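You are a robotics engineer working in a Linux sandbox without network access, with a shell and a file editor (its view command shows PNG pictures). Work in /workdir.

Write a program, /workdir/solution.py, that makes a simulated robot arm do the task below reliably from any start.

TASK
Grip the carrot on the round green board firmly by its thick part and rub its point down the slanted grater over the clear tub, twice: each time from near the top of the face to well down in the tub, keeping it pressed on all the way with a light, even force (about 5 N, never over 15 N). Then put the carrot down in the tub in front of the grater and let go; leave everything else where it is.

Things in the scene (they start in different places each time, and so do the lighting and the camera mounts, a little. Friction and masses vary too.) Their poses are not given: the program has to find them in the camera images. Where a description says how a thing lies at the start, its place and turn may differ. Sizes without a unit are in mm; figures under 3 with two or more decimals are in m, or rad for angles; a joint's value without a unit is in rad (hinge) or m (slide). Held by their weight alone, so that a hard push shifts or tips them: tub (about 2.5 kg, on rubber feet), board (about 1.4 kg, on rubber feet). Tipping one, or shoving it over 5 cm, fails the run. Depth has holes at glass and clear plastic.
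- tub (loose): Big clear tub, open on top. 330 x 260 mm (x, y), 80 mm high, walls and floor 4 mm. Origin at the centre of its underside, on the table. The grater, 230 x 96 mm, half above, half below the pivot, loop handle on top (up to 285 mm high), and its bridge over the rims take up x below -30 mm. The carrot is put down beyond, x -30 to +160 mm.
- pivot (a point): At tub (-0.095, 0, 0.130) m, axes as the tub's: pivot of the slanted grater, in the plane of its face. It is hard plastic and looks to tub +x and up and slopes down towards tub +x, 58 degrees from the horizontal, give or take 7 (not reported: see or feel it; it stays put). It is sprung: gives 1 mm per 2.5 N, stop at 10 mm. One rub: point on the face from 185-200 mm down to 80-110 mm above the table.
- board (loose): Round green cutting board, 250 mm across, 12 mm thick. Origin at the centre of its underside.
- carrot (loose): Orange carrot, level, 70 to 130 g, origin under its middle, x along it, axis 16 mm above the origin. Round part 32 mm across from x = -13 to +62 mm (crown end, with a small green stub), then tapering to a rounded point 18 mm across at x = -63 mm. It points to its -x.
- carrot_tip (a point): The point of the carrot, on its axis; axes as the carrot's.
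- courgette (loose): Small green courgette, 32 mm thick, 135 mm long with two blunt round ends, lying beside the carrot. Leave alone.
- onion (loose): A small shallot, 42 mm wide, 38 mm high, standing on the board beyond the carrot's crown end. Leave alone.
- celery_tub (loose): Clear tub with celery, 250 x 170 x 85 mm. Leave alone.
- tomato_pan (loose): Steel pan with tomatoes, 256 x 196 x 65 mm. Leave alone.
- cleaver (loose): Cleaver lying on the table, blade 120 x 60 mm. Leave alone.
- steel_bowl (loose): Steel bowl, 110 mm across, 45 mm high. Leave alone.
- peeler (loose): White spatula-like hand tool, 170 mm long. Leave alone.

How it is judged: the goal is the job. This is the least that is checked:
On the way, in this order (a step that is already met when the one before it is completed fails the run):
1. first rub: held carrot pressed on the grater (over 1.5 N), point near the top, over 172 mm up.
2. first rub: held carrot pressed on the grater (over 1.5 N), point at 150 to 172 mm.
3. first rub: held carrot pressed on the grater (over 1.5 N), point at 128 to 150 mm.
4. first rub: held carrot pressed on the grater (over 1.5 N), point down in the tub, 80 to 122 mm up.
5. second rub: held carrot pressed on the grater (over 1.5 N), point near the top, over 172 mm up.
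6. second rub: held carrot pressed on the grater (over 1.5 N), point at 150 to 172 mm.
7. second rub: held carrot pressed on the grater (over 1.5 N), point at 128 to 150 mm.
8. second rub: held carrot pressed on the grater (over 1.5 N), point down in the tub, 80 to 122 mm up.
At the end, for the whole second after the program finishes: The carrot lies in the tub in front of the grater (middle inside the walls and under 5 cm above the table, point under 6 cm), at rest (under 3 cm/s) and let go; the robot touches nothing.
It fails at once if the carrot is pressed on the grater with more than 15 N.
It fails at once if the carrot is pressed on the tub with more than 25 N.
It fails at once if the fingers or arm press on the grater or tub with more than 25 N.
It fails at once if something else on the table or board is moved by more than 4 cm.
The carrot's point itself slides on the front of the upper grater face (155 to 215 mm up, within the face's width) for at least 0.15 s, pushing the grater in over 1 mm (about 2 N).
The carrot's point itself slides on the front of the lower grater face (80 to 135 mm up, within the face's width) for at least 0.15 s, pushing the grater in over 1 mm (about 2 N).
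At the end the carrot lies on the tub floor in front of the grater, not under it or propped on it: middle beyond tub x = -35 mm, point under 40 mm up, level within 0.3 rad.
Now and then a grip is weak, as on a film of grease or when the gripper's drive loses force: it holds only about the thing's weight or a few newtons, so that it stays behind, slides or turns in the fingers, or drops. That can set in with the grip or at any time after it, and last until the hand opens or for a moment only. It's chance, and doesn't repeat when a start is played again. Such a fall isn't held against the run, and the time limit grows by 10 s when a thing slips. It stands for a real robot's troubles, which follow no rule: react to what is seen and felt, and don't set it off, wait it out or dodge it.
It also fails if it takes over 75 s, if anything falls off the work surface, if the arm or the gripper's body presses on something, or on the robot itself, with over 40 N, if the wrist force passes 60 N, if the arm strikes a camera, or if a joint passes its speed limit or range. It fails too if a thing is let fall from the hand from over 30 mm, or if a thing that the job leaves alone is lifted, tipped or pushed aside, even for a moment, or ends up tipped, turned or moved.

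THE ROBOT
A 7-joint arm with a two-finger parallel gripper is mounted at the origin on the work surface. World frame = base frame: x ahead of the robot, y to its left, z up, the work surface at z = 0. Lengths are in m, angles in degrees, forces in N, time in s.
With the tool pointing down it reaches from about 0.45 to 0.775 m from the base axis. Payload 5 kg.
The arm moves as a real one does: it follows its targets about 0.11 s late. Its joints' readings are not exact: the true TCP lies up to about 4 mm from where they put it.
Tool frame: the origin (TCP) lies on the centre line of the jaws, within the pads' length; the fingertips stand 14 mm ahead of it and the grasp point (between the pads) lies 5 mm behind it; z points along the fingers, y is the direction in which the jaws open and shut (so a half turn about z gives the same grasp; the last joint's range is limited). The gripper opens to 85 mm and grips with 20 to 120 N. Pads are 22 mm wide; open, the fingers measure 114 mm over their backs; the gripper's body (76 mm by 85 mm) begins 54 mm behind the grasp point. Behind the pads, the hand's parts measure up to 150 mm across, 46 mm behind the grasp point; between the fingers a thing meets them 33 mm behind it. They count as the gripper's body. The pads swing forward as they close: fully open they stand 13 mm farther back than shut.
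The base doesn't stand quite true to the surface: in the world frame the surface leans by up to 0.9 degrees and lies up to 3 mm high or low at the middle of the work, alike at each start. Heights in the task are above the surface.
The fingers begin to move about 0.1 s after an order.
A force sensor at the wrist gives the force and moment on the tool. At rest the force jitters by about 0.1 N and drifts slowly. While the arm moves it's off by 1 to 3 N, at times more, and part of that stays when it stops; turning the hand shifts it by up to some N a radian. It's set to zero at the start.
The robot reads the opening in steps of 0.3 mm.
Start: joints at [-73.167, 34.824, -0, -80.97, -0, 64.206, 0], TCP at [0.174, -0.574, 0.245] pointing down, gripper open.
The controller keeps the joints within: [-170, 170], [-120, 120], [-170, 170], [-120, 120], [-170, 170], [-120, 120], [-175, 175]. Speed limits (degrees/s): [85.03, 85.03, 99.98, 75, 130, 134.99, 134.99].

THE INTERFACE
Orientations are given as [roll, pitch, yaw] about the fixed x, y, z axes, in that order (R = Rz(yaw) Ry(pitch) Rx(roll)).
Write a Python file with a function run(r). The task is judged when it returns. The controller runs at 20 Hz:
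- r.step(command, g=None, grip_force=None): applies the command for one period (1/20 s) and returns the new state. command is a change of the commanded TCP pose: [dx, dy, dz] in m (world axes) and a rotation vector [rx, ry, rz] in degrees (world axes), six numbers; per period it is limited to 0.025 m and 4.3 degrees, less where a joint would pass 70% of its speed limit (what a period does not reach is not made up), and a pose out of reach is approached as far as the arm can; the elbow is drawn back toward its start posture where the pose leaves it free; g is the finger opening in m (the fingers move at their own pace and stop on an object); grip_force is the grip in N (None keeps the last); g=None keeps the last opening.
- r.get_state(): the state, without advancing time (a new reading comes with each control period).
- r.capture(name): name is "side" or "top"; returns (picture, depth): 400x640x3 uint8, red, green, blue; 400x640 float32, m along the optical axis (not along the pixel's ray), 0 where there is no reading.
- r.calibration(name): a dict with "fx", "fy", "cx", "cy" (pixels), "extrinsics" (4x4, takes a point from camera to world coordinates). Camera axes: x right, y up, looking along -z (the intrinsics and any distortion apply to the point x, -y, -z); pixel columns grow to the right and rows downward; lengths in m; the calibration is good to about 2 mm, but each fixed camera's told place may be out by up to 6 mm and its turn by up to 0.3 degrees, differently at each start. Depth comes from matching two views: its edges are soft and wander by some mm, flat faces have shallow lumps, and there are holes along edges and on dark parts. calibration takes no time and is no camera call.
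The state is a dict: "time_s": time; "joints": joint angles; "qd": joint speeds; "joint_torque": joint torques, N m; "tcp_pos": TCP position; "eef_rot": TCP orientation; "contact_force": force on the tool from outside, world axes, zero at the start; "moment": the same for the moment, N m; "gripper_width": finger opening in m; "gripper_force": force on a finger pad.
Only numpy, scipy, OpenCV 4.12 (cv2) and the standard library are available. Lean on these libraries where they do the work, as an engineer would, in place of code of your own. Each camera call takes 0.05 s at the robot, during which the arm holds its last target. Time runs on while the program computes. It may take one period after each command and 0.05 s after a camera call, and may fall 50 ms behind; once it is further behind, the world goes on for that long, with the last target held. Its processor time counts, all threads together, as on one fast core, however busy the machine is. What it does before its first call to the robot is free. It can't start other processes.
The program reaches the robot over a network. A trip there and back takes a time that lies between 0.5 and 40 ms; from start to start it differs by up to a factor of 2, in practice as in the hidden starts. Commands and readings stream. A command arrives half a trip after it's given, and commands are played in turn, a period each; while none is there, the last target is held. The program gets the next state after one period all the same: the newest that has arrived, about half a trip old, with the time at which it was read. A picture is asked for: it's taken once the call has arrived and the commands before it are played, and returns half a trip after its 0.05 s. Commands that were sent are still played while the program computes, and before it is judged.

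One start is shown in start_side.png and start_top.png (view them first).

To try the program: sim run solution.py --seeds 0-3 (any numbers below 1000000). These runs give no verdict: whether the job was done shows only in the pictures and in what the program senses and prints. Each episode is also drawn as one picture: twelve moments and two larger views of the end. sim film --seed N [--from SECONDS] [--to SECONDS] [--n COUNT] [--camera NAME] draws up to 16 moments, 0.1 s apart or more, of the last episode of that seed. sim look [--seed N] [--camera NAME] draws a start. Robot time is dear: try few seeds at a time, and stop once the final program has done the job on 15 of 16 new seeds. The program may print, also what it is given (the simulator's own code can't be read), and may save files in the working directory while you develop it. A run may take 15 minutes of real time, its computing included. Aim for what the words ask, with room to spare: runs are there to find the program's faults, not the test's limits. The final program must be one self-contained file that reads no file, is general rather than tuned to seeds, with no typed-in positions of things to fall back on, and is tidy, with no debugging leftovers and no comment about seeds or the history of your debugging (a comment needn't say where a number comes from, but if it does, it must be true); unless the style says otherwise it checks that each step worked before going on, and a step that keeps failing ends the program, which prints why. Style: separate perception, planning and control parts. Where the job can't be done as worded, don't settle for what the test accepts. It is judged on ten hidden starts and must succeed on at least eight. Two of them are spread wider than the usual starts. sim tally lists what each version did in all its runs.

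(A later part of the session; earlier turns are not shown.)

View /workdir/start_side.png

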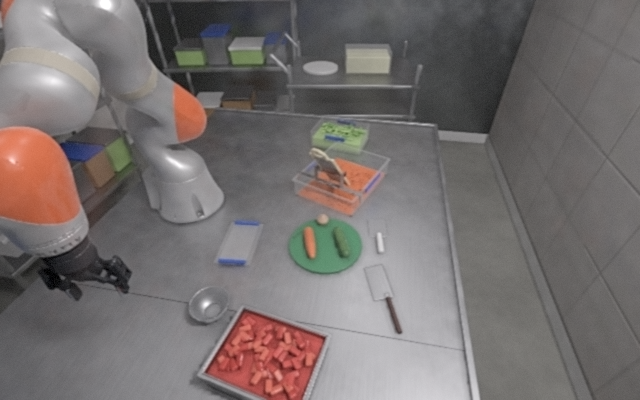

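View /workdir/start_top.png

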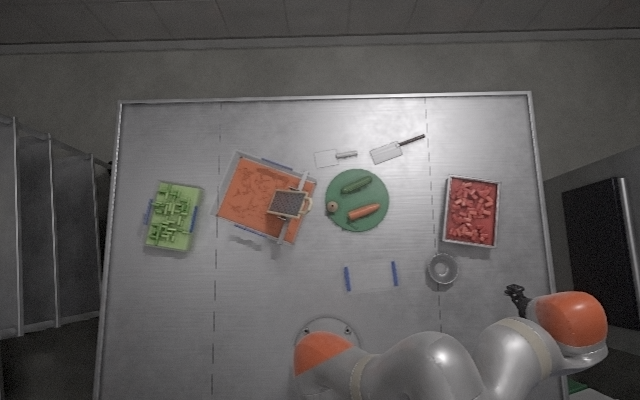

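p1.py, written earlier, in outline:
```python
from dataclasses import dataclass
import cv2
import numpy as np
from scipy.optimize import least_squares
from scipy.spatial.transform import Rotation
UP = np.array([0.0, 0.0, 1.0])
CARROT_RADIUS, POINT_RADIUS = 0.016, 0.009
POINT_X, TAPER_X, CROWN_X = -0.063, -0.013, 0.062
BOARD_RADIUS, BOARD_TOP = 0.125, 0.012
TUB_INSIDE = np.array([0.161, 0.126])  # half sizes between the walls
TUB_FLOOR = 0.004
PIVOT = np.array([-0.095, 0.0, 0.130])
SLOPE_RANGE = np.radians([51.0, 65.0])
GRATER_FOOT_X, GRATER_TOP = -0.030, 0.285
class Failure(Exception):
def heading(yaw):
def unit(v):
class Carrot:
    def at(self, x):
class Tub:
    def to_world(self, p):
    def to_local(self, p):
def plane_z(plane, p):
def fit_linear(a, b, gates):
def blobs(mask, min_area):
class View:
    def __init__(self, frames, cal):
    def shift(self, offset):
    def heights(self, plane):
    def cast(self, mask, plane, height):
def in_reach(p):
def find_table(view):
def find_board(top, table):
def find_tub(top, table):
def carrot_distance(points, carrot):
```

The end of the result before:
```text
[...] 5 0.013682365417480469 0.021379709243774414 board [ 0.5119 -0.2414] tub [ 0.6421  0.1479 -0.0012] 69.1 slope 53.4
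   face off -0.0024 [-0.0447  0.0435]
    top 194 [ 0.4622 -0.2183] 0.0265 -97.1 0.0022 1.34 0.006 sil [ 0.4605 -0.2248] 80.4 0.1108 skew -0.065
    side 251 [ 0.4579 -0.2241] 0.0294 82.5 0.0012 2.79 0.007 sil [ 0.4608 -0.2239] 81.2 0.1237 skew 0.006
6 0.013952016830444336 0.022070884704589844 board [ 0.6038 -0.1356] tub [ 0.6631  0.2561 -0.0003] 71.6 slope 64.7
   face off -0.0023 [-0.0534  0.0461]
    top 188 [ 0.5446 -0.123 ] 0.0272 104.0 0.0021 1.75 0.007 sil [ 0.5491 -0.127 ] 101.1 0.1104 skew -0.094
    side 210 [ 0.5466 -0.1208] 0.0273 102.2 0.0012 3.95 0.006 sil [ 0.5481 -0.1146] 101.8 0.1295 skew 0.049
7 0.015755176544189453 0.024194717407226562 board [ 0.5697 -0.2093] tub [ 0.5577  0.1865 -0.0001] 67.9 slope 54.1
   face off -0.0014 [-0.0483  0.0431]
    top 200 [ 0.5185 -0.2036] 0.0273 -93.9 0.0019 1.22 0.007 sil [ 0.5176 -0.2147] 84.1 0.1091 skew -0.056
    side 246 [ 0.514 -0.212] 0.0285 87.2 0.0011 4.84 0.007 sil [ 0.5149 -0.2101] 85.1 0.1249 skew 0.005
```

```bash
cd /workdir; cat > logger.py <<'E'

# ---- dev logging
import pickle as _pk
class _Log:
    def __init__(s,r): s.r=r; s.rows=[]; s.caps=[]; s.tag=''
    def step(s,c,g=None,grip_force=None):
        st=s.r.step(c,g=g,grip_force=grip_force); s.rows.append((np.array(c),g,st,s.tag)); return st
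    def get_state(s): return s.r.get_state()
    def capture(s,n):
        x=s.r.capture(n); s.caps.append((n,x,s.r.get_state(),s.tag)); return x
    def calibration(s,n): return s.r.calibration(n)
_run=run
def run(r):
    L=_Log(r)
    try: _run(L)
    finally:
        cal={c:r.calibration(c) for c in('top','side')}
        k=int(abs(cal['top']['extrinsics'][0][3])*1e7)
        print('log',k,'t',r.get_state()['time_s'])
        _pk.dump(dict(rows=L.rows,caps=L.caps,cal=cal,extra=getattr(L,'extra',None)),open(f'data/L{k}.pkl','wb'))
E
cat > e1.py <<'E'
def run(r):
    V={c:View([r.capture(c) for _ in range(3)],r.calibration(c)) for c in('top','side')}
    T={c:find_table(V[c]) for c in V}
    table=.35*T['top']+.65*T['side']
    b=find_board(V['top'],T['top']);tub=find_tub(V['top'],T['top']);tub.origin[2]=plane_z(table,tub.origin)
    v=V['side'];m=blobs(v.orange&(v.heights(T['side'])>.024)&(np.linalg.norm(v.points[...,:2]-b,axis=2)<.14),30)[0]
    car,_=fit_lying_carrot(v.points[m].astype(float));car.middle[2]=plane_z(table,car.middle)+.028
    s=r.get_state();S=dict(p=s['tcp_pos'].copy(),R=Rotation.from_euler('xyz',s['eef_rot'],degrees=True))
    def wait(n,**k):
        for _ in range(n): s=r.step(np.zeros(6),**k)
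        return s
    def move(p,R=None,T=1,lin=False,**k):
        dp=p-S['p'];w=((R*S['R'].inv()).as_rotvec(degrees=True) if R is not None else np.zeros(3))
        n=int(T*20);u=np.linspace(0,1,n+1);u=u if lin else (1-np.cos(np.pi*u))/2
        for d in np.diff(u): r.step(np.r_[dp*d,w*d],**k)
        S['p']=p.copy()
        if R is not None:S['R']=R
    def down(y): return Rotation.from_euler('xyz',[np.pi,0,y])
    yaw=np.arctan2(car.axis[1],car.axis[0])
    g=car.at(.015)+.004*UP
    r.tag='go';move((S['p']+g)/2+.07*UP,down((yaw-1.277)/2),1.9,g=.07);move(g+.1*UP,down(yaw),1.9)
    r.tag='down';move(g,T=1.2);s=wait(6);print('err',s['tcp_pos']-g,s['joints'])
    r.tag='close';s=wait(24,g=0,grip_force=80);print(s['gripper_width'],s['gripper_force'])
    r.tag='lift';move(g+.025*UP,T=.6);wait(8)
    for c in V:r.capture(c)
    p=g.copy();p[2]=.35;move(p,T=1.6);wait(8)
    for c in V:r.capture(c)
    n=tub.axes@np.array([np.sin(tub.slope),0,np.cos(tub.slope)]);dn=tub.axes@np.array([np.cos(tub.slope),0,-np.sin(tub.slope)])
    ty=np.arctan2(tub.axes[1,0],tub.axes[0,0]);pit=np.radians(15)
    R=Rotation.from_rotvec(-pit*tub.axes[:,1])*down(ty)
    nose=np.array([-.069,0,.004]);
    def tcp(h,off):
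        tipoff=-.009*R.apply([1,0,0])+.009*n
        return tub.to_world(PIVOT)+dn*(.13-h+tipoff[2])/np.sin(tub.slope)+n*(.009+off)-R.apply(nose)
    r.tag='over';p=tcp(.193,.05);p[2]=.35;move(p,R,2);wait(6)
    for c in V:r.capture(c)
    r.tag='dry';move(tcp(.193,.018),T=1.2);wait(12)
    for c in V:r.capture(c)
    move(tcp(.095,.018),T=3,lin=True);wait(12)
    for c in V:r.capture(c)
    def probe(h):
        r.tag='probe';f0=np.mean([wait(1)['contact_force'] for _ in range(4)],0);off=.018
        while off>-.015:
            off-=.0004;move(tcp(h,off),T=.05,lin=True);s=r.get_state()
            if (s['contact_force']-f0)@n>4:break
        s=wait(12);f=(s['contact_force']-f0)@n;print('probe',h,off,f);return off+f/2500
    o1=probe(.095);r.tag='back';move(tcp(.095,.018),T=.6);wait(8);move(tcp(.193,.018),T=1.2);wait(8)
    o0=probe(.193)
    r.tag='rub';move(tcp(.193,o0-.002),T=.2);wait(6);move(tcp(.095,o1-.002),T=3,lin=True);wait(10)
    r.tag='back';move(tcp(.095,.018),T=.6);wait(10)
    r.tag='place';p=tub.to_world(np.array([.075,0,.10]));move(p,down(ty),1.5);move(p-.06*UP,T=1);wait(6)
    f0=wait(1)['contact_force']
    for i in range(60):
        move(S['p']-.0005*UP,T=.05,lin=True)
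        if (r.get_state()['contact_force']-f0)[2]>3:break
    s=wait(8);print('floor',tub.to_local(s['tcp_pos']),s['contact_force']-f0)
    r.tag='open';wait(14,g=.07);p=S['p'].copy();p[2]=.35;move(p,T=1.6);move(np.array([.55,-.15,.35]),T=1.8);wait(4)
    for c in V:
        for _ in range(4):r.capture(c)
    r.extra=dict(n=n,dn=dn,y=tub.axes[:,1])
E
cat p1.py e1.py logger.py > x1.py; sim run x1.py --seeds 0-1; ls pics
```

```text
seed 0: ran (44.39 s, 0.14 s of it while the program computed)
  peaks (forces smoothed over 0.04 s; joint_speed as a share of its limit): {'wrist_N': 41.06, 'joint_speed': 0.39}
  printed:
    err [ 2.83092604e-05 -7.75272928e-06  1.06758235e-05] [-18.62268555  50.71600947  10.83955503 -90.53562057 -13.09040945
      39.99857076 -85.0597728 ]
    0.029560999999999997 77.96842575073242
    probe 0.095 -0.0035999999999999964 5.706191446275326
    probe 0.193 -0.0035999999999999964 5.870162865702852
    floor [ 0.07557837 -0.00017041  0.02406282] [-11.60441822  -6.70138499  39.74058496]
    log 3177722 t 42.9917
seed 1: ran (46.64 s)
  peaks (forces smoothed over 0.04 s; joint_speed as a share of its limit): {'wrist_N': 36.0, 'joint_speed': 0.5}
  printed:
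    err [-5.25391745e-05 -2.22869831e-05 -2.49935143e-05] [ -28.62139729   50.91842672   11.1924808   -90.86997739  -13.68861289
       39.56086188 -105.17330277]
    0.029848 78.05591940879822
    probe 0.095 -0.011999999999999992 5.782951305117858
    probe 0.193 -0.011599999999999992 6.372176188581806
    floor [ 0.07503234 -0.00030403  0.02358807] [-10.29625101  -7.44011135  34.51504438]
    log 3170935 t 45.325
seed 0 drawn, picture: /workdir/pics/film_10_0.png
seed 1 drawn, picture: /workdir/pics/film_10_1.png
2 run
film_10_0.png
film_10_1.png
o.png
side_all.png
side_d.png
top_all.png
top_d.png
```

View /workdir/pics/film_10_0.png

```bash
cd /workdir; cat > plot.py <<'E'
import numpy as np,cv2
def plot(t,series,fn,tags=None,W=1800,H=230):
    ims=[]
    for name,ys,lim in series:
        im=np.full((H,W,3),255,np.uint8);ys=np.array(ys).reshape(len(t),-1)
        lo,hi=lim if lim else (ys.min()-1e-6,ys.max()+1e-6)
        X=lambda x:(50+(x-t[0])/(t[-1]-t[0])*(W-60));Y=lambda y:H-10-(y-lo)/(hi-lo)*(H-25)
        for v in np.linspace(lo,hi,7):
            cv2.line(im,(50,int(Y(v))),(W,int(Y(v))),(220,)*3);cv2.putText(im,f'{v:.3g}',(0,int(Y(v))+4),0,.4,(0,0,0))
        for s in range(int(t[0])+1,int(t[-1])+1):
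            cv2.line(im,(int(X(s)),0),(int(X(s)),H),(235,)*3);cv2.putText(im,str(s),(int(X(s)),H-1),0,.35,(0,0,0))
        for y,c in zip(ys.T,((0,0,255),(0,160,0),(255,0,0),(0,0,0))):
            cv2.polylines(im,[np.c_[X(t),np.clip(Y(y),0,H)].astype(np.int32)],False,c,1,cv2.LINE_AA)
        cv2.putText(im,name,(55,12),0,.5,(0,0,0))
        if tags:
            for i in range(1,len(t)):
                if tags[i]!=tags[i-1]: cv2.putText(im,'|'+tags[i],(int(X(t[i])),28),0,.4,(120,0,120))
        ims.append(im)
    cv2.imwrite(fn,np.vstack(ims))
E
cat > a1.py <<'E'
import pickle,numpy as np
from plot import plot
np.set_printoptions(precision=3,suppress=True,linewidth=200)
for i,k in enumerate((3177722,3170935)):
    d=pickle.load(open(f'data/L{k}.pkl','rb'));R=d['rows'];e=d['extra']
    g=lambda n:np.array([r[2][n] for r in R]);t=g('time_s');B=np.array([e['n'],e['dn'],e['y']])
    cmd=np.cumsum([r[0][:3] for r in R],0)+g('tcp_pos')[0]
    plot(t,[('F n,dn,y',g('contact_force')@B.T,(-6,9)),('M',g('moment'),(-1.5,1.5)),('z',g('tcp_pos')[:,2],None),('w',g('gripper_width')*1e3,(28,34)),('gf',g('gripper_force'),None),('err',(cmd-g('tcp_pos'))*1e3,(-3,3))],f'pics/a{i}.png',[r[3] for r in R])
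    j=max(n for n,r in enumerate(R) if r[3]=='place')
    for n in range(j-16,j+12): print(R[n][3],t[n].round(2),cmd[n,2].round(4),g('tcp_pos')[n,2].round(4),g('contact_force')[n])
E
python3 a1.py
```

View /workdir/pics/a0.png

View /workdir/pics/a1.png

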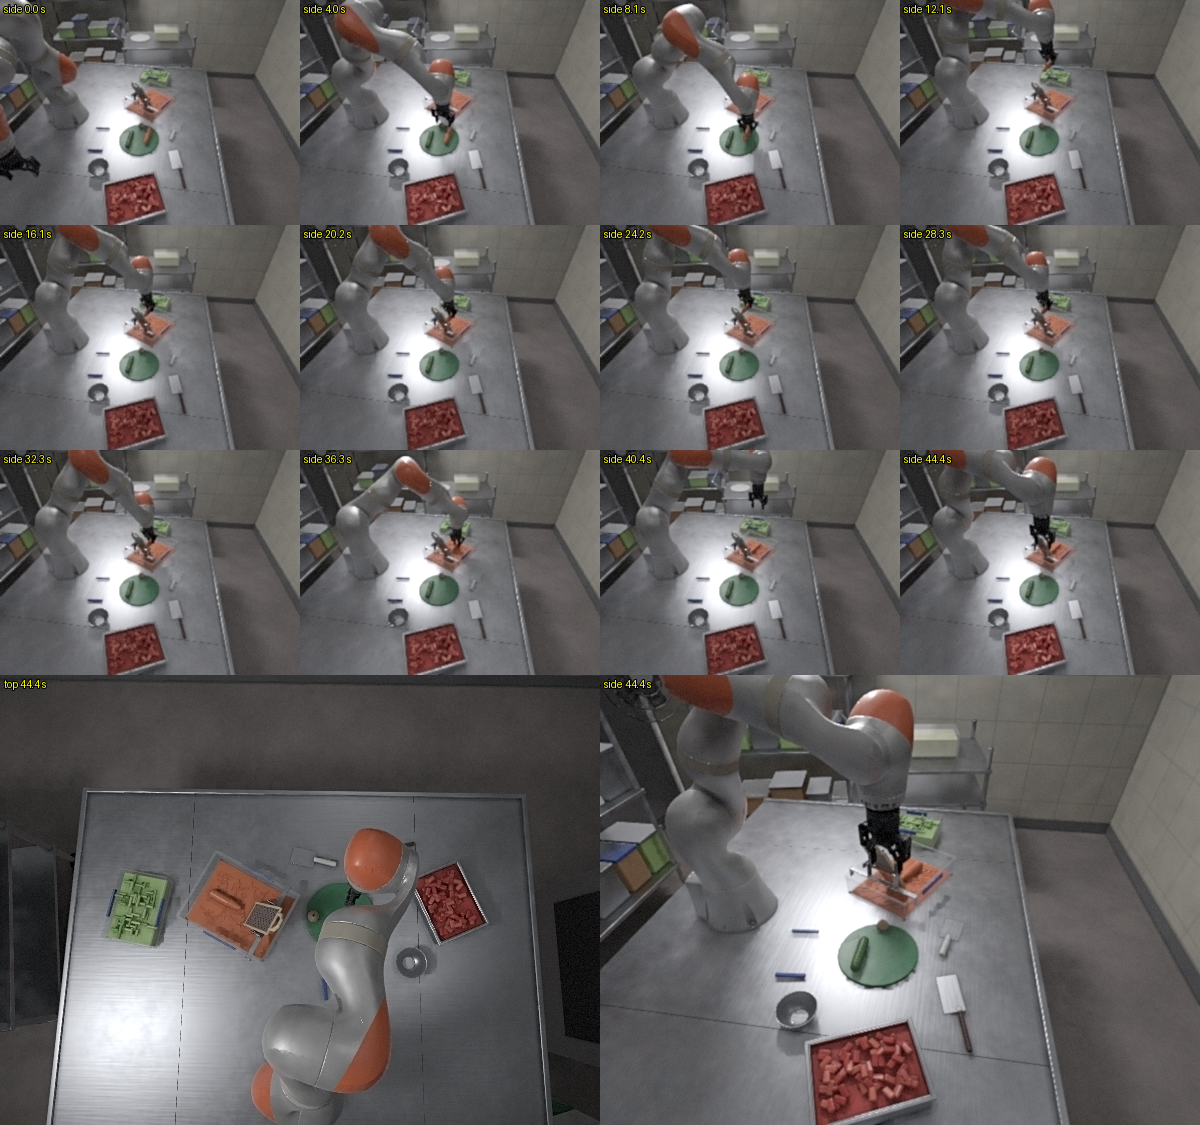

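```text
place 37.3 0.0274 0.0286 [-2.521 -4.185 -0.902]
place 37.35 0.0269 0.0281 [-2.599 -3.977 -0.636]
place 37.4 0.0264 0.0276 [-2.464 -4.124 -0.736]
place 37.45 0.0259 0.0271 [-2.597 -4.088 -0.975]
place 37.5 0.0254 0.0266 [-2.456 -4.339 -0.806]
place 37.55 0.0249 0.0261 [-2.512 -4.293 -1.021]
place 37.6 0.0244 0.0256 [-2.698 -3.986 -1.041]
place 37.65 0.0239 0.0251 [-2.82  -4.276 -0.174]
place 37.7 0.0234 0.0248 [-7.204 -6.919 17.321]
place 37.75 0.0234 0.0246 [-10.722  -8.892  29.392]
place 37.8 0.0234 0.0245 [-13.271 -10.051  36.908]
place 37.85 0.0234 0.0245 [-14.08  -10.573  38.648]
place 37.9 0.0234 0.0245 [-14.358 -10.645  38.978]
place 37.95 0.0234 0.0245 [-14.305 -10.632  39.022]
place 38.0 0.0234 0.0245 [-14.31  -10.695  38.962]
place 38.05 0.0234 0.0244 [-14.442 -10.799  38.922]
place 38.1 0.0234 0.0245 [-14.364 -10.714  39.097]
open 38.15 0.0234 0.0245 [-14.392 -10.746  38.968]
open 38.2 0.0234 0.0245 [-14.329 -10.79   39.003]
open 38.25 0.0234 0.0244 [-3.979 -5.225  2.015]
open 38.3 0.0234 0.0237 [-2.526 -3.828 -0.375]
open 38.35 0.0234 0.0235 [-2.579 -3.973  0.142]
open 38.4 0.0234 0.0234 [-2.607 -4.063  0.239]
open 38.45 0.0234 0.0234 [-2.575 -3.903  0.143]
open 38.5 0.0234 0.0234 [-2.508 -4.014  0.32 ]
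open 38.55 0.0234 0.0234 [-2.526 -3.898  0.131]
open 38.6 0.0234 0.0234 [-2.584 -3.9    0.106]
open 38.65 0.0234 0.0234 [-2.501 -3.92   0.03 ]
place 39.53 0.0237 0.025 [-1.553  3.086 -0.445]
place 39.58 0.0232 0.0244 [-1.461  3.006 -0.654]
place 39.63 0.0227 0.024 [-1.31   3.012 -0.579]
place 39.68 0.0222 0.0234 [-1.469  3.189 -0.486]
place 39.73 0.0217 0.0229 [-1.54   3.419 -0.495]
place 39.78 0.0212 0.0224 [-1.63   3.162 -0.446]
place 39.83 0.0207 0.0219 [-1.72   3.253 -0.569]
place 39.88 0.0202 0.0215 [-1.729  2.882 -0.653]
place 39.93 0.0197 0.0211 [-4.766  0.694 13.187]
place 39.98 0.0197 0.0209 [-8.122 -1.381 23.561]
place 40.03 0.0197 0.0208 [-10.44   -3.011  31.634]
place 40.08 0.0197 0.0207 [-11.556  -3.629  33.461]
place 40.13 0.0197 0.0208 [-11.72   -3.754  33.925]
place 40.18 0.0197 0.0207 [-11.777  -3.967  33.852]
place 40.23 0.0197 0.0208 [-11.763  -3.971  33.965]
place 40.28 0.0197 0.0207 [-11.728  -4.075  33.986]
place 40.33 0.0197 0.0208 [-11.724  -4.246  33.876]
open 40.38 0.0197 0.0207 [-11.668  -4.273  34.103]
open 40.43 0.0197 0.0208 [-11.599  -4.254  33.942]
open 40.48 0.0197 0.0207 [-1.116  2.02  12.668]
open 40.53 0.0197 0.0201 [-1.739  3.164 -0.371]
open 40.58 0.0197 0.0197 [-1.494  2.989 -0.072]
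open 40.63 0.0197 0.0196 [-1.521  3.06   0.222]
open 40.68 0.0197 0.0197 [-1.517  3.069  0.236]
open 40.73 0.0197 0.0197 [-1.464  2.967  0.174]
open 40.78 0.0197 0.0197 [-1.497  3.041  0.239]
open 40.83 0.0197 0.0196 [-1.527  3.176  0.161]
open 40.88 0.0197 0.0197 [-1.571  3.052  0.31 ]
```

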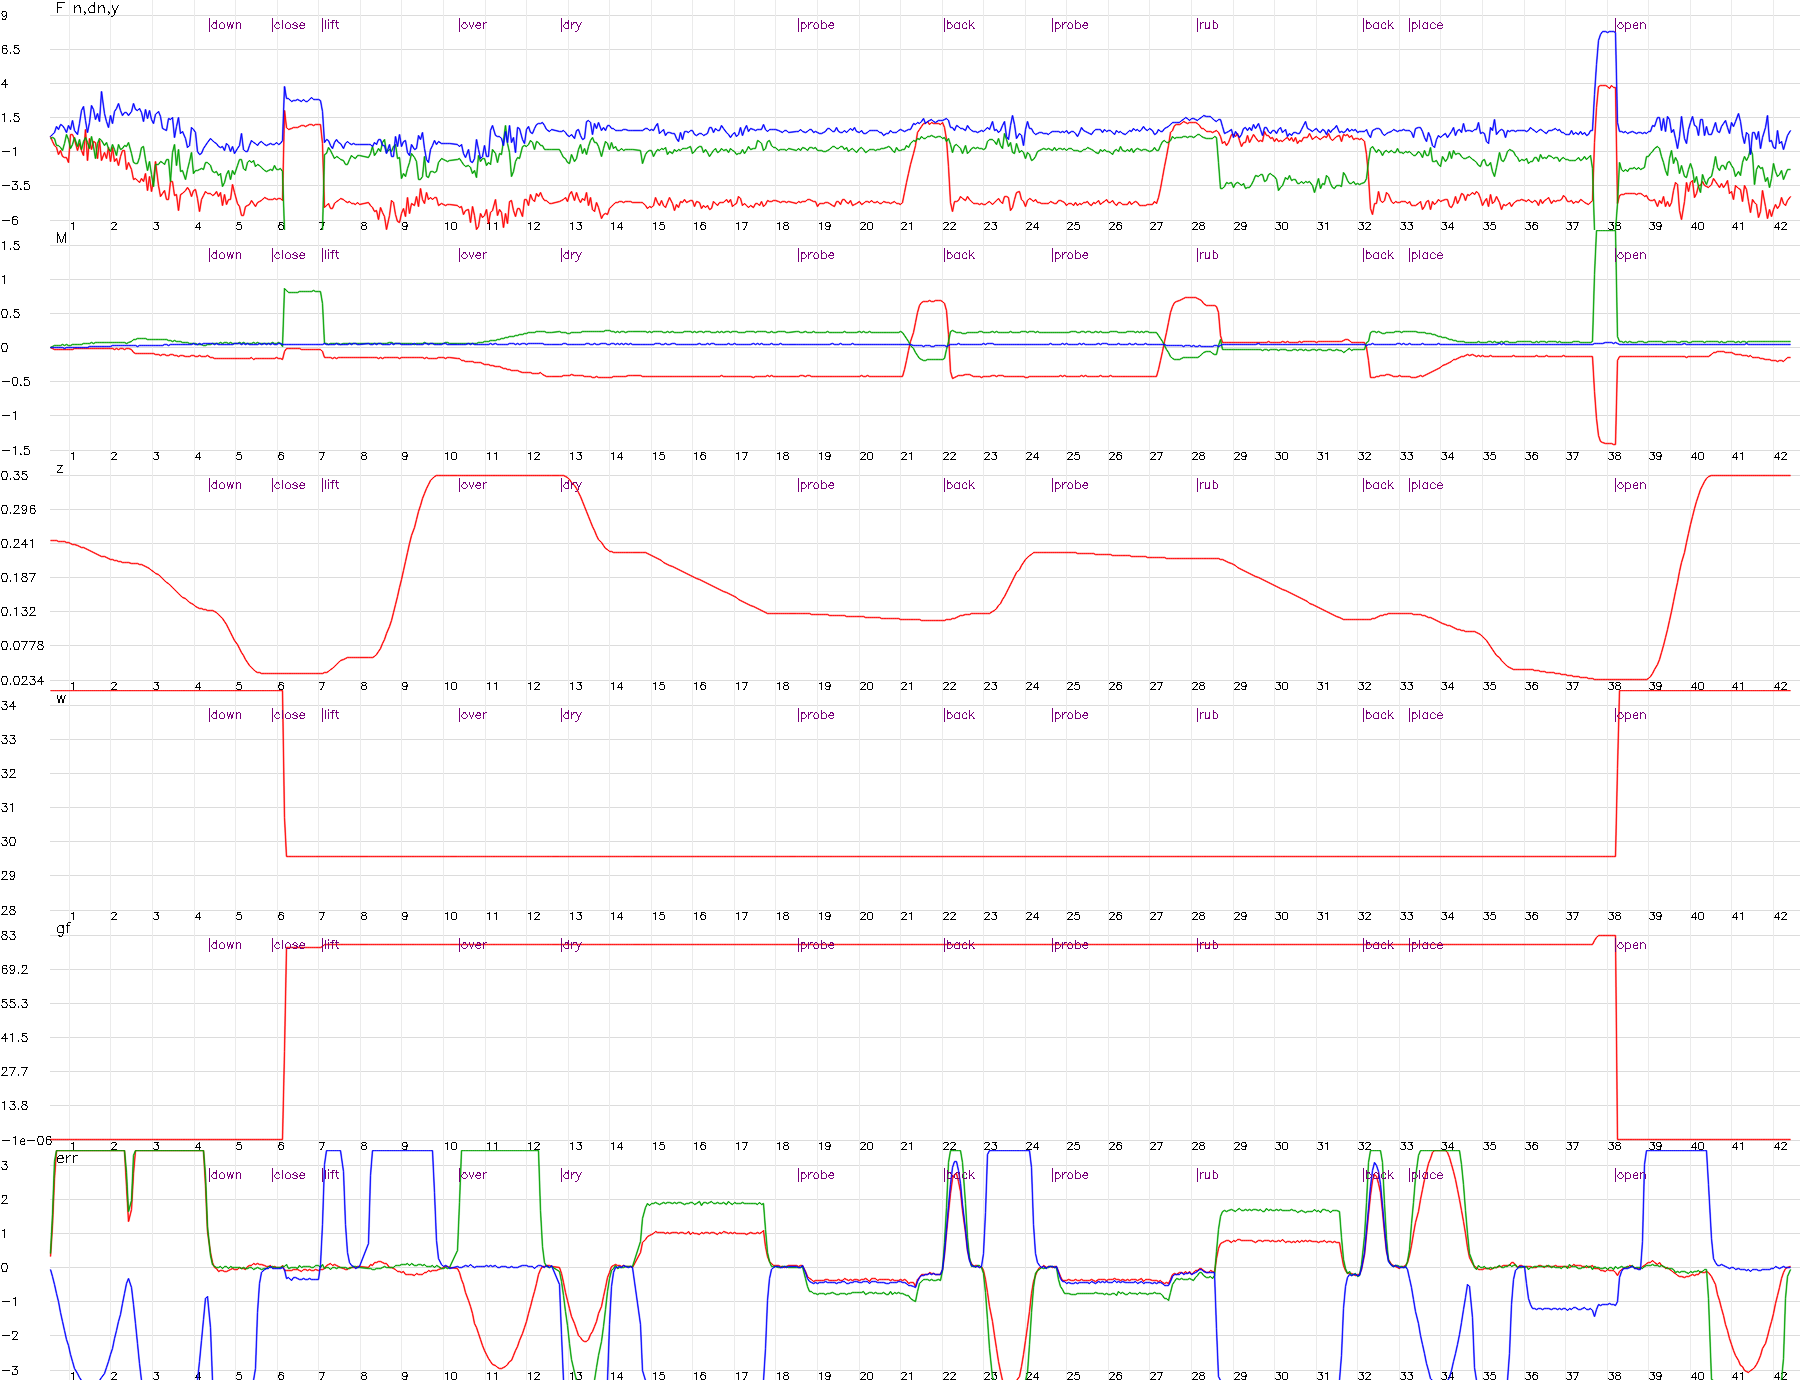

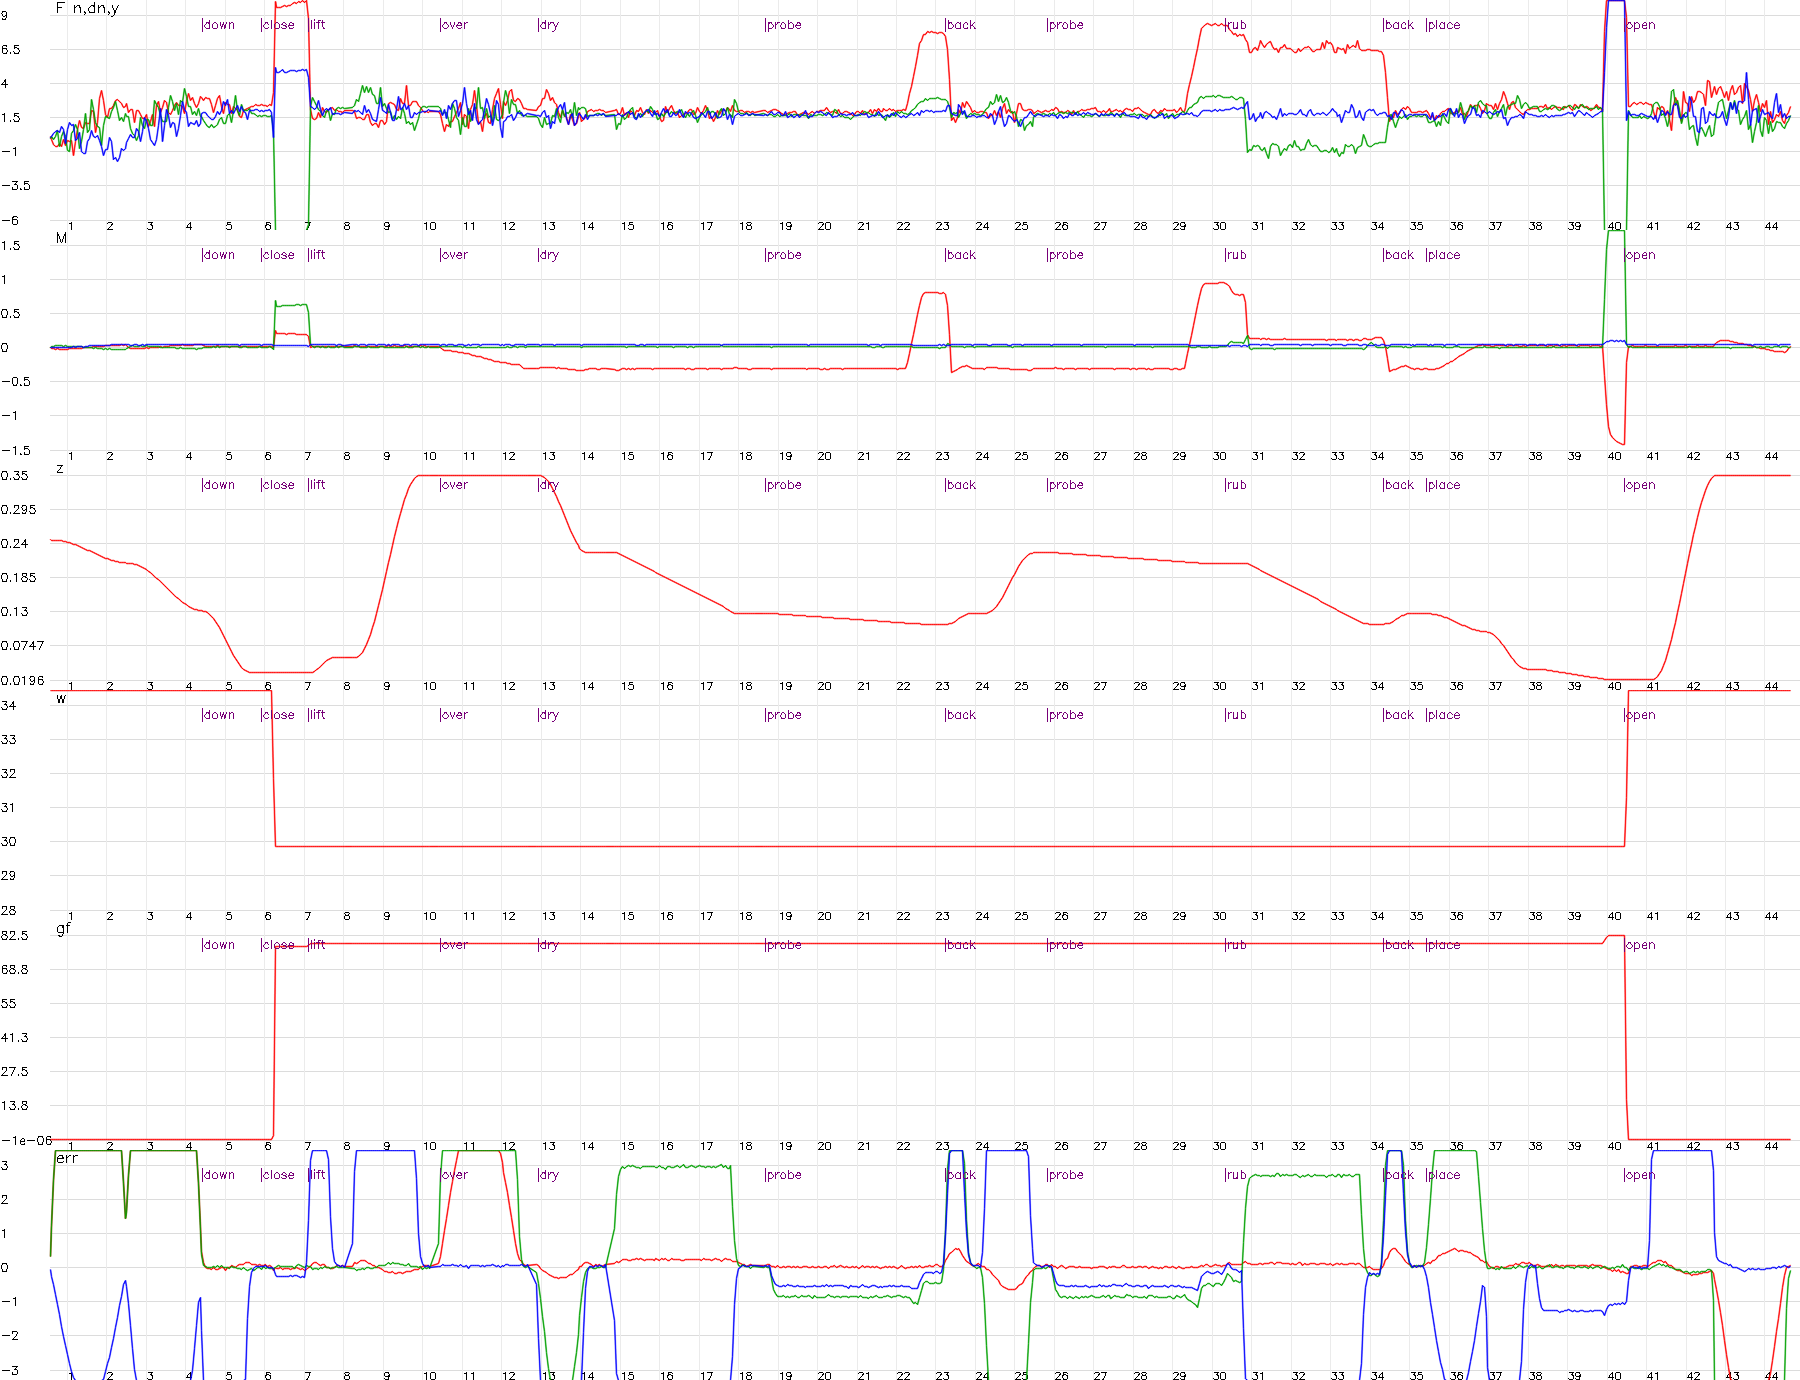

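```bash
cd /workdir; cat > a2.py <<'E'
import pickle,numpy as np,cv2
from p1 import *
rows=[]
for k in (3177722,3170935):
    d=pickle.load(open(f'data/L{k}.pkl','rb'))
    for cam in('top','side'):
        cal=d['cal'][cam];ims=[];ds=[]
        C=[c for c in d['caps'] if c[0]==cam][3:9]
        for i,(n,x,s,tag) in enumerate(C):
            p=s['tcp_pos'] if i<5 else [r for r in d['rows'] if r[3]=='place'][-1][2]['tcp_pos']
            q=np.linalg.inv(cal['extrinsics'])@np.r_[p,1];u=int(cal['cx']+cal['fx']*q[0]/-q[2]);v=int(cal['cy']+cal['fy']*q[1]/q[2])
            ims.append(cv2.resize(cv2.getRectSubPix(x[0][...,::-1].copy(),(72,56),(u,v)),None,fx=4,fy=4,interpolation=cv2.INTER_CUBIC))
            V=View([x],cal);h=V.points[...,2]-p[2]
            im=cv2.applyColorMap(np.nan_to_num(np.clip((h+.06)/.1*255,0,255)).astype(np.uint8),cv2.COLORMAP_TURBO);im[np.isnan(h)]=0;im[~V.orange]//=3
            ds.append(cv2.resize(cv2.getRectSubPix(im,(72,56),(u,v)),None,fx=4,fy=4,interpolation=0))
        rows+=[np.hstack(ims),np.hstack(ds)]
cv2.imwrite('pics/h.png',np.vstack(rows))
E
python3 a2.py
```

View /workdir/pics/h.png

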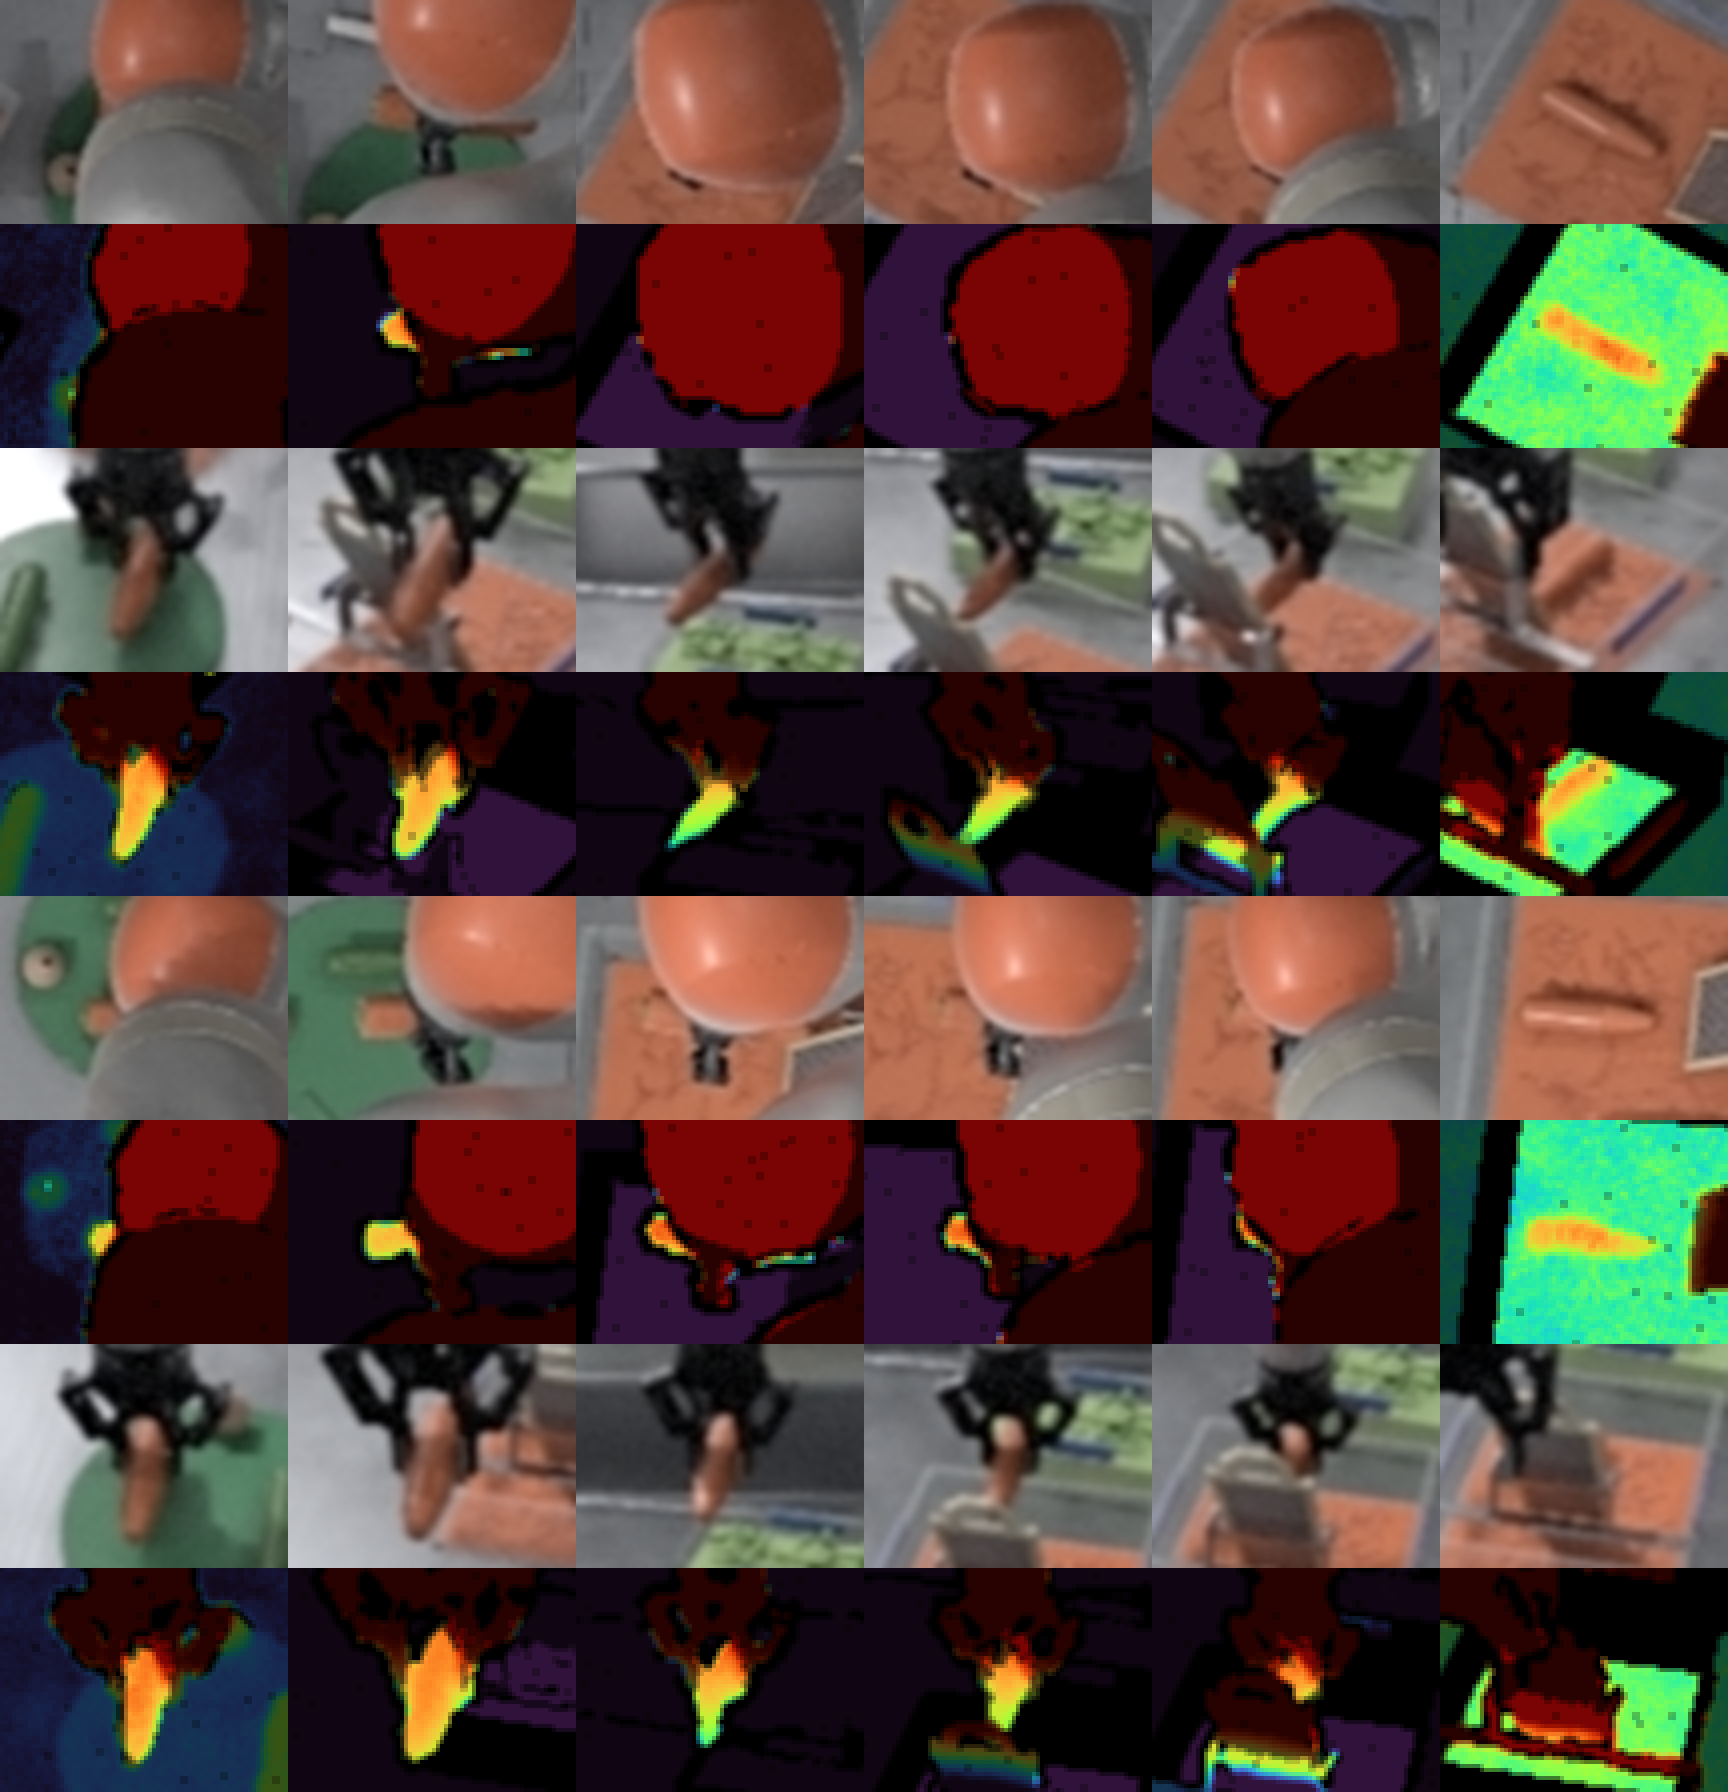

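```bash
cd /workdir; cat > t2.py <<'E'
from p1 import *
from scipy.ndimage import gaussian_filter,map_coordinates
import pickle,time
np.set_printoptions(precision=4,suppress=True,linewidth=200)
def relief(sig):
    x,y=np.meshgrid(np.arange(-100,101)*1e-3,np.arange(-50,51)*1e-3,indexing='ij')
    nose=-.054
    r=np.where(x<nose,np.sqrt(np.maximum(.009**2-(x-nose)**2,0)),np.interp(x,[nose,TAPER_X],[.009,.016]))*(x<=CROWN_X)
    return gaussian_filter(np.where(abs(y)<r,.016+np.sqrt(np.maximum(r*r-y*y,0)),0),sig)
def fit(v,T,m,sig):
    M=relief(sig);h=v.heights(T)
    near=(cv2.dilate(m.astype(np.uint8),np.ones((9,9)))>0)&(h<.06)
    p=v.points[near][:,:2].astype(float);hh=h[near];q=v.points[m][:,:2];c=q.mean(0);l=np.linalg.svd(q-c,full_matrices=False)[2][0];l*=np.sign(l[1])
    def res(a):
        d=p-a[:2];cs,sn=np.cos(a[2]),np.sin(a[2])
        return hh-a[3]-map_coordinates(M,[(d@[cs,sn])*1e3+100,(d@[-sn,cs])*1e3+50],order=1)
    F=[least_squares(res,[*c,np.arctan2(w*l[1],w*l[0]),.008],x_scale=[1,1,20,1],loss='soft_l1',f_scale=.004) for w in(1,-1)]
    return F[0].x,np.sqrt(np.mean(F[0].fun**2)).round(4),round(F[1].cost/F[0].cost,2)
for s in range(8):
    d=pickle.load(open(f'data/s{s}.pkl','rb'));v=View(d['top'],d['top_cal']);T=find_table(v);b=find_board(v,T)
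    m=blobs(v.orange&(v.heights(T)>.024)&(np.linalg.norm(v.points[...,:2]-b,axis=2)<.14),30)[0]
    print(s,[fit(v,T,m,g) for g in(3,5)])
for k in (3177722,3170935):
    d=pickle.load(open(f'data/L{k}.pkl','rb'));C=[c for c in d['caps'] if c[0]=='top']
    v=View([c[1] for c in C[:3]],d['cal']['top']);T=find_table(v);tub=find_tub(v,T)
    v=View([c[1] for c in C[-4:]],d['cal']['top']);h=v.heights(T);L=tub.to_local(v.points)
    m=blobs(v.orange&(h>.018)&(h<.05)&(abs(L[...,0]-.07)<.09)&(abs(L[...,1])<.12),30)[0]
    print(k,[fit(v,T,m,g) for g in(3,5)],tub.to_world(np.array([.06,0,0])),np.arctan2(tub.axes[1,0],tub.axes[0,0]))
    for n,x,s,tag in [c for c in d['caps'] if c[0]=='side'][3:8]:
        v=View([x],d['cal']['side']);R=Rotation.from_euler('xyz',s['eef_rot'],degrees=True).as_matrix()
        L=(v.points-s['tcp_pos'])@R;rgb=x[0].astype(float)
        m=v.orange&(np.linalg.norm(L,axis=2)<.11)&(abs(L[...,1])<.026)&(rgb[...,0]-rgb[...,1]>14)&(v.points[...,2]>.02)
        p=L[m].astype(float)
        out=[]
        for a0 in(0,np.pi):
            f=least_squares(lambda q:carrot_distance(p,Carrot(q[:3],np.array([np.cos(q[3]),0,np.sin(q[3])]))),[-.015,0,.004,a0],x_scale=[1,1,1,20],loss='cauchy',f_scale=.002)
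            out.append(((f.x[:3]*1e3).round(1),np.degrees(f.x[3]).round(1),round(f.cost*1e6)))
        print('  ',tag,m.sum(),out)
E
python3 t2.py
```

```text
0 [(array([ 0.5653, -0.1292,  1.4375,  0.0118]), np.float64(0.0034), np.float64(1.78)), (array([ 0.5655, -0.1296,  1.4431,  0.0119]), np.float64(0.0032), np.float64(1.74))]
1 [(array([ 0.5413, -0.2132,  1.6361,  0.0116]), np.float64(0.0028), np.float64(2.3)), (array([ 0.5413, -0.2133,  1.634 ,  0.0117]), np.float64(0.0027), np.float64(2.3))]
2 [(array([ 0.4713, -0.171 ,  1.7146,  0.0128]), np.float64(0.0031), np.float64(2.26)), (array([ 0.4714, -0.1711,  1.7145,  0.0129]), np.float64(0.003), np.float64(2.18))]
3 [(array([ 0.5553, -0.1939,  1.8181,  0.0115]), np.float64(0.0028), np.float64(2.24)), (array([ 0.5554, -0.1935,  1.8183,  0.0116]), np.float64(0.0027), np.float64(2.07))]
4 [(array([ 0.6734, -0.1271,  1.7732,  0.0137]), np.float64(0.0033), np.float64(2.01)), (array([ 0.6734, -0.1271,  1.771 ,  0.0138]), np.float64(0.0033), np.float64(1.9))]
5 [(array([ 0.4601, -0.2315,  1.3988,  0.0121]), np.float64(0.0032), np.float64(1.26)), (array([ 0.46  , -0.2322,  1.4055,  0.012 ]), np.float64(0.003), np.float64(1.2))]
6 [(array([ 0.5485, -0.1335,  1.7892,  0.0122]), np.float64(0.0033), np.float64(1.83)), (array([ 0.5485, -0.1335,  1.7914,  0.0123]), np.float64(0.0032), np.float64(1.77))]
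7 [(array([ 0.5171, -0.2214,  1.4826,  0.0135]), np.float64(0.0033), np.float64(1.8)), (array([ 0.5173, -0.2215,  1.4817,  0.0137]), np.float64(0.0029), np.float64(1.79))]
3177722 [(array([0.5657, 0.2757, 1.0892, 0.0061]), np.float64(0.0031), np.float64(1.54)), (array([0.5659, 0.2758, 1.0907, 0.006 ]), np.float64(0.0028), np.float64(1.49))] [0.5674 0.2782 0.0012] 1.0882999173460064
   lift 207 [(array([-12.7,  -1.1,   3.7]), np.float64(-0.6), 338), (array([-10.4,  -1.8,   3.8]), np.float64(172.8), 367)]
   lift 253 [(array([-14.8,  -0. ,   5.5]), np.float64(0.9), 482), (array([-13. ,  -0. ,   5.5]), np.float64(173.8), 520)]
   over 117 [(array([-12.9,   0.1,   5.9]), np.float64(3.3), 145), (array([-11. ,  -0.4,   4.5]), np.float64(173.2), 161)]
   dry 121 [(array([-25.5,  -2.7,   2.1]), np.float64(-1.1), 189), (array([-13.1,  -3.5,   1. ]), np.float64(174.1), 205)]
   dry 129 [(array([-26.3,  -5.4,   3.6]), np.float64(-3.6), 489), (array([-3.5, -3.7,  1.6]), np.float64(173.5), 496)]
3170935 [(array([0.5886, 0.3364, 1.4834, 0.0052]), np.float64(0.0032), np.float64(2.01)), (array([0.5886, 0.3366, 1.4823, 0.0052]), np.float64(0.003), np.float64(1.99))] [ 0.5907  0.3267 -0.0073] 1.5088868501693422
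   lift 245 [(array([-17.2,  -1.7,   0.6]), np.float64(-1.6), 537), (array([-10.8,  -2.4,   0.3]), np.float64(173.1), 586)]
   lift 350 [(array([-12.1,   1.7,   1. ]), np.float64(0.5), 465), (array([-11.2,   1.5,   1.2]), np.float64(173.5), 530)]
   over 184 [(array([-17.9,  -2.5,   1.7]), np.float64(1.9), 441), (array([-15. ,  -3.4,   1.7]), np.float64(175.7), 477)]
   dry 138 [(array([-10.3,  -1. ,   2. ]), np.float64(2.5), 355), (array([-23.1,  -1.5,   2.7]), np.float64(173.9), 357)]
   dry 102 [(array([-46.8,   1.9,  17.2]), np.float64(-32.1), 487), (array([-45.5,  -0.2,  10.3]), np.float64(151.7), 455)]
```

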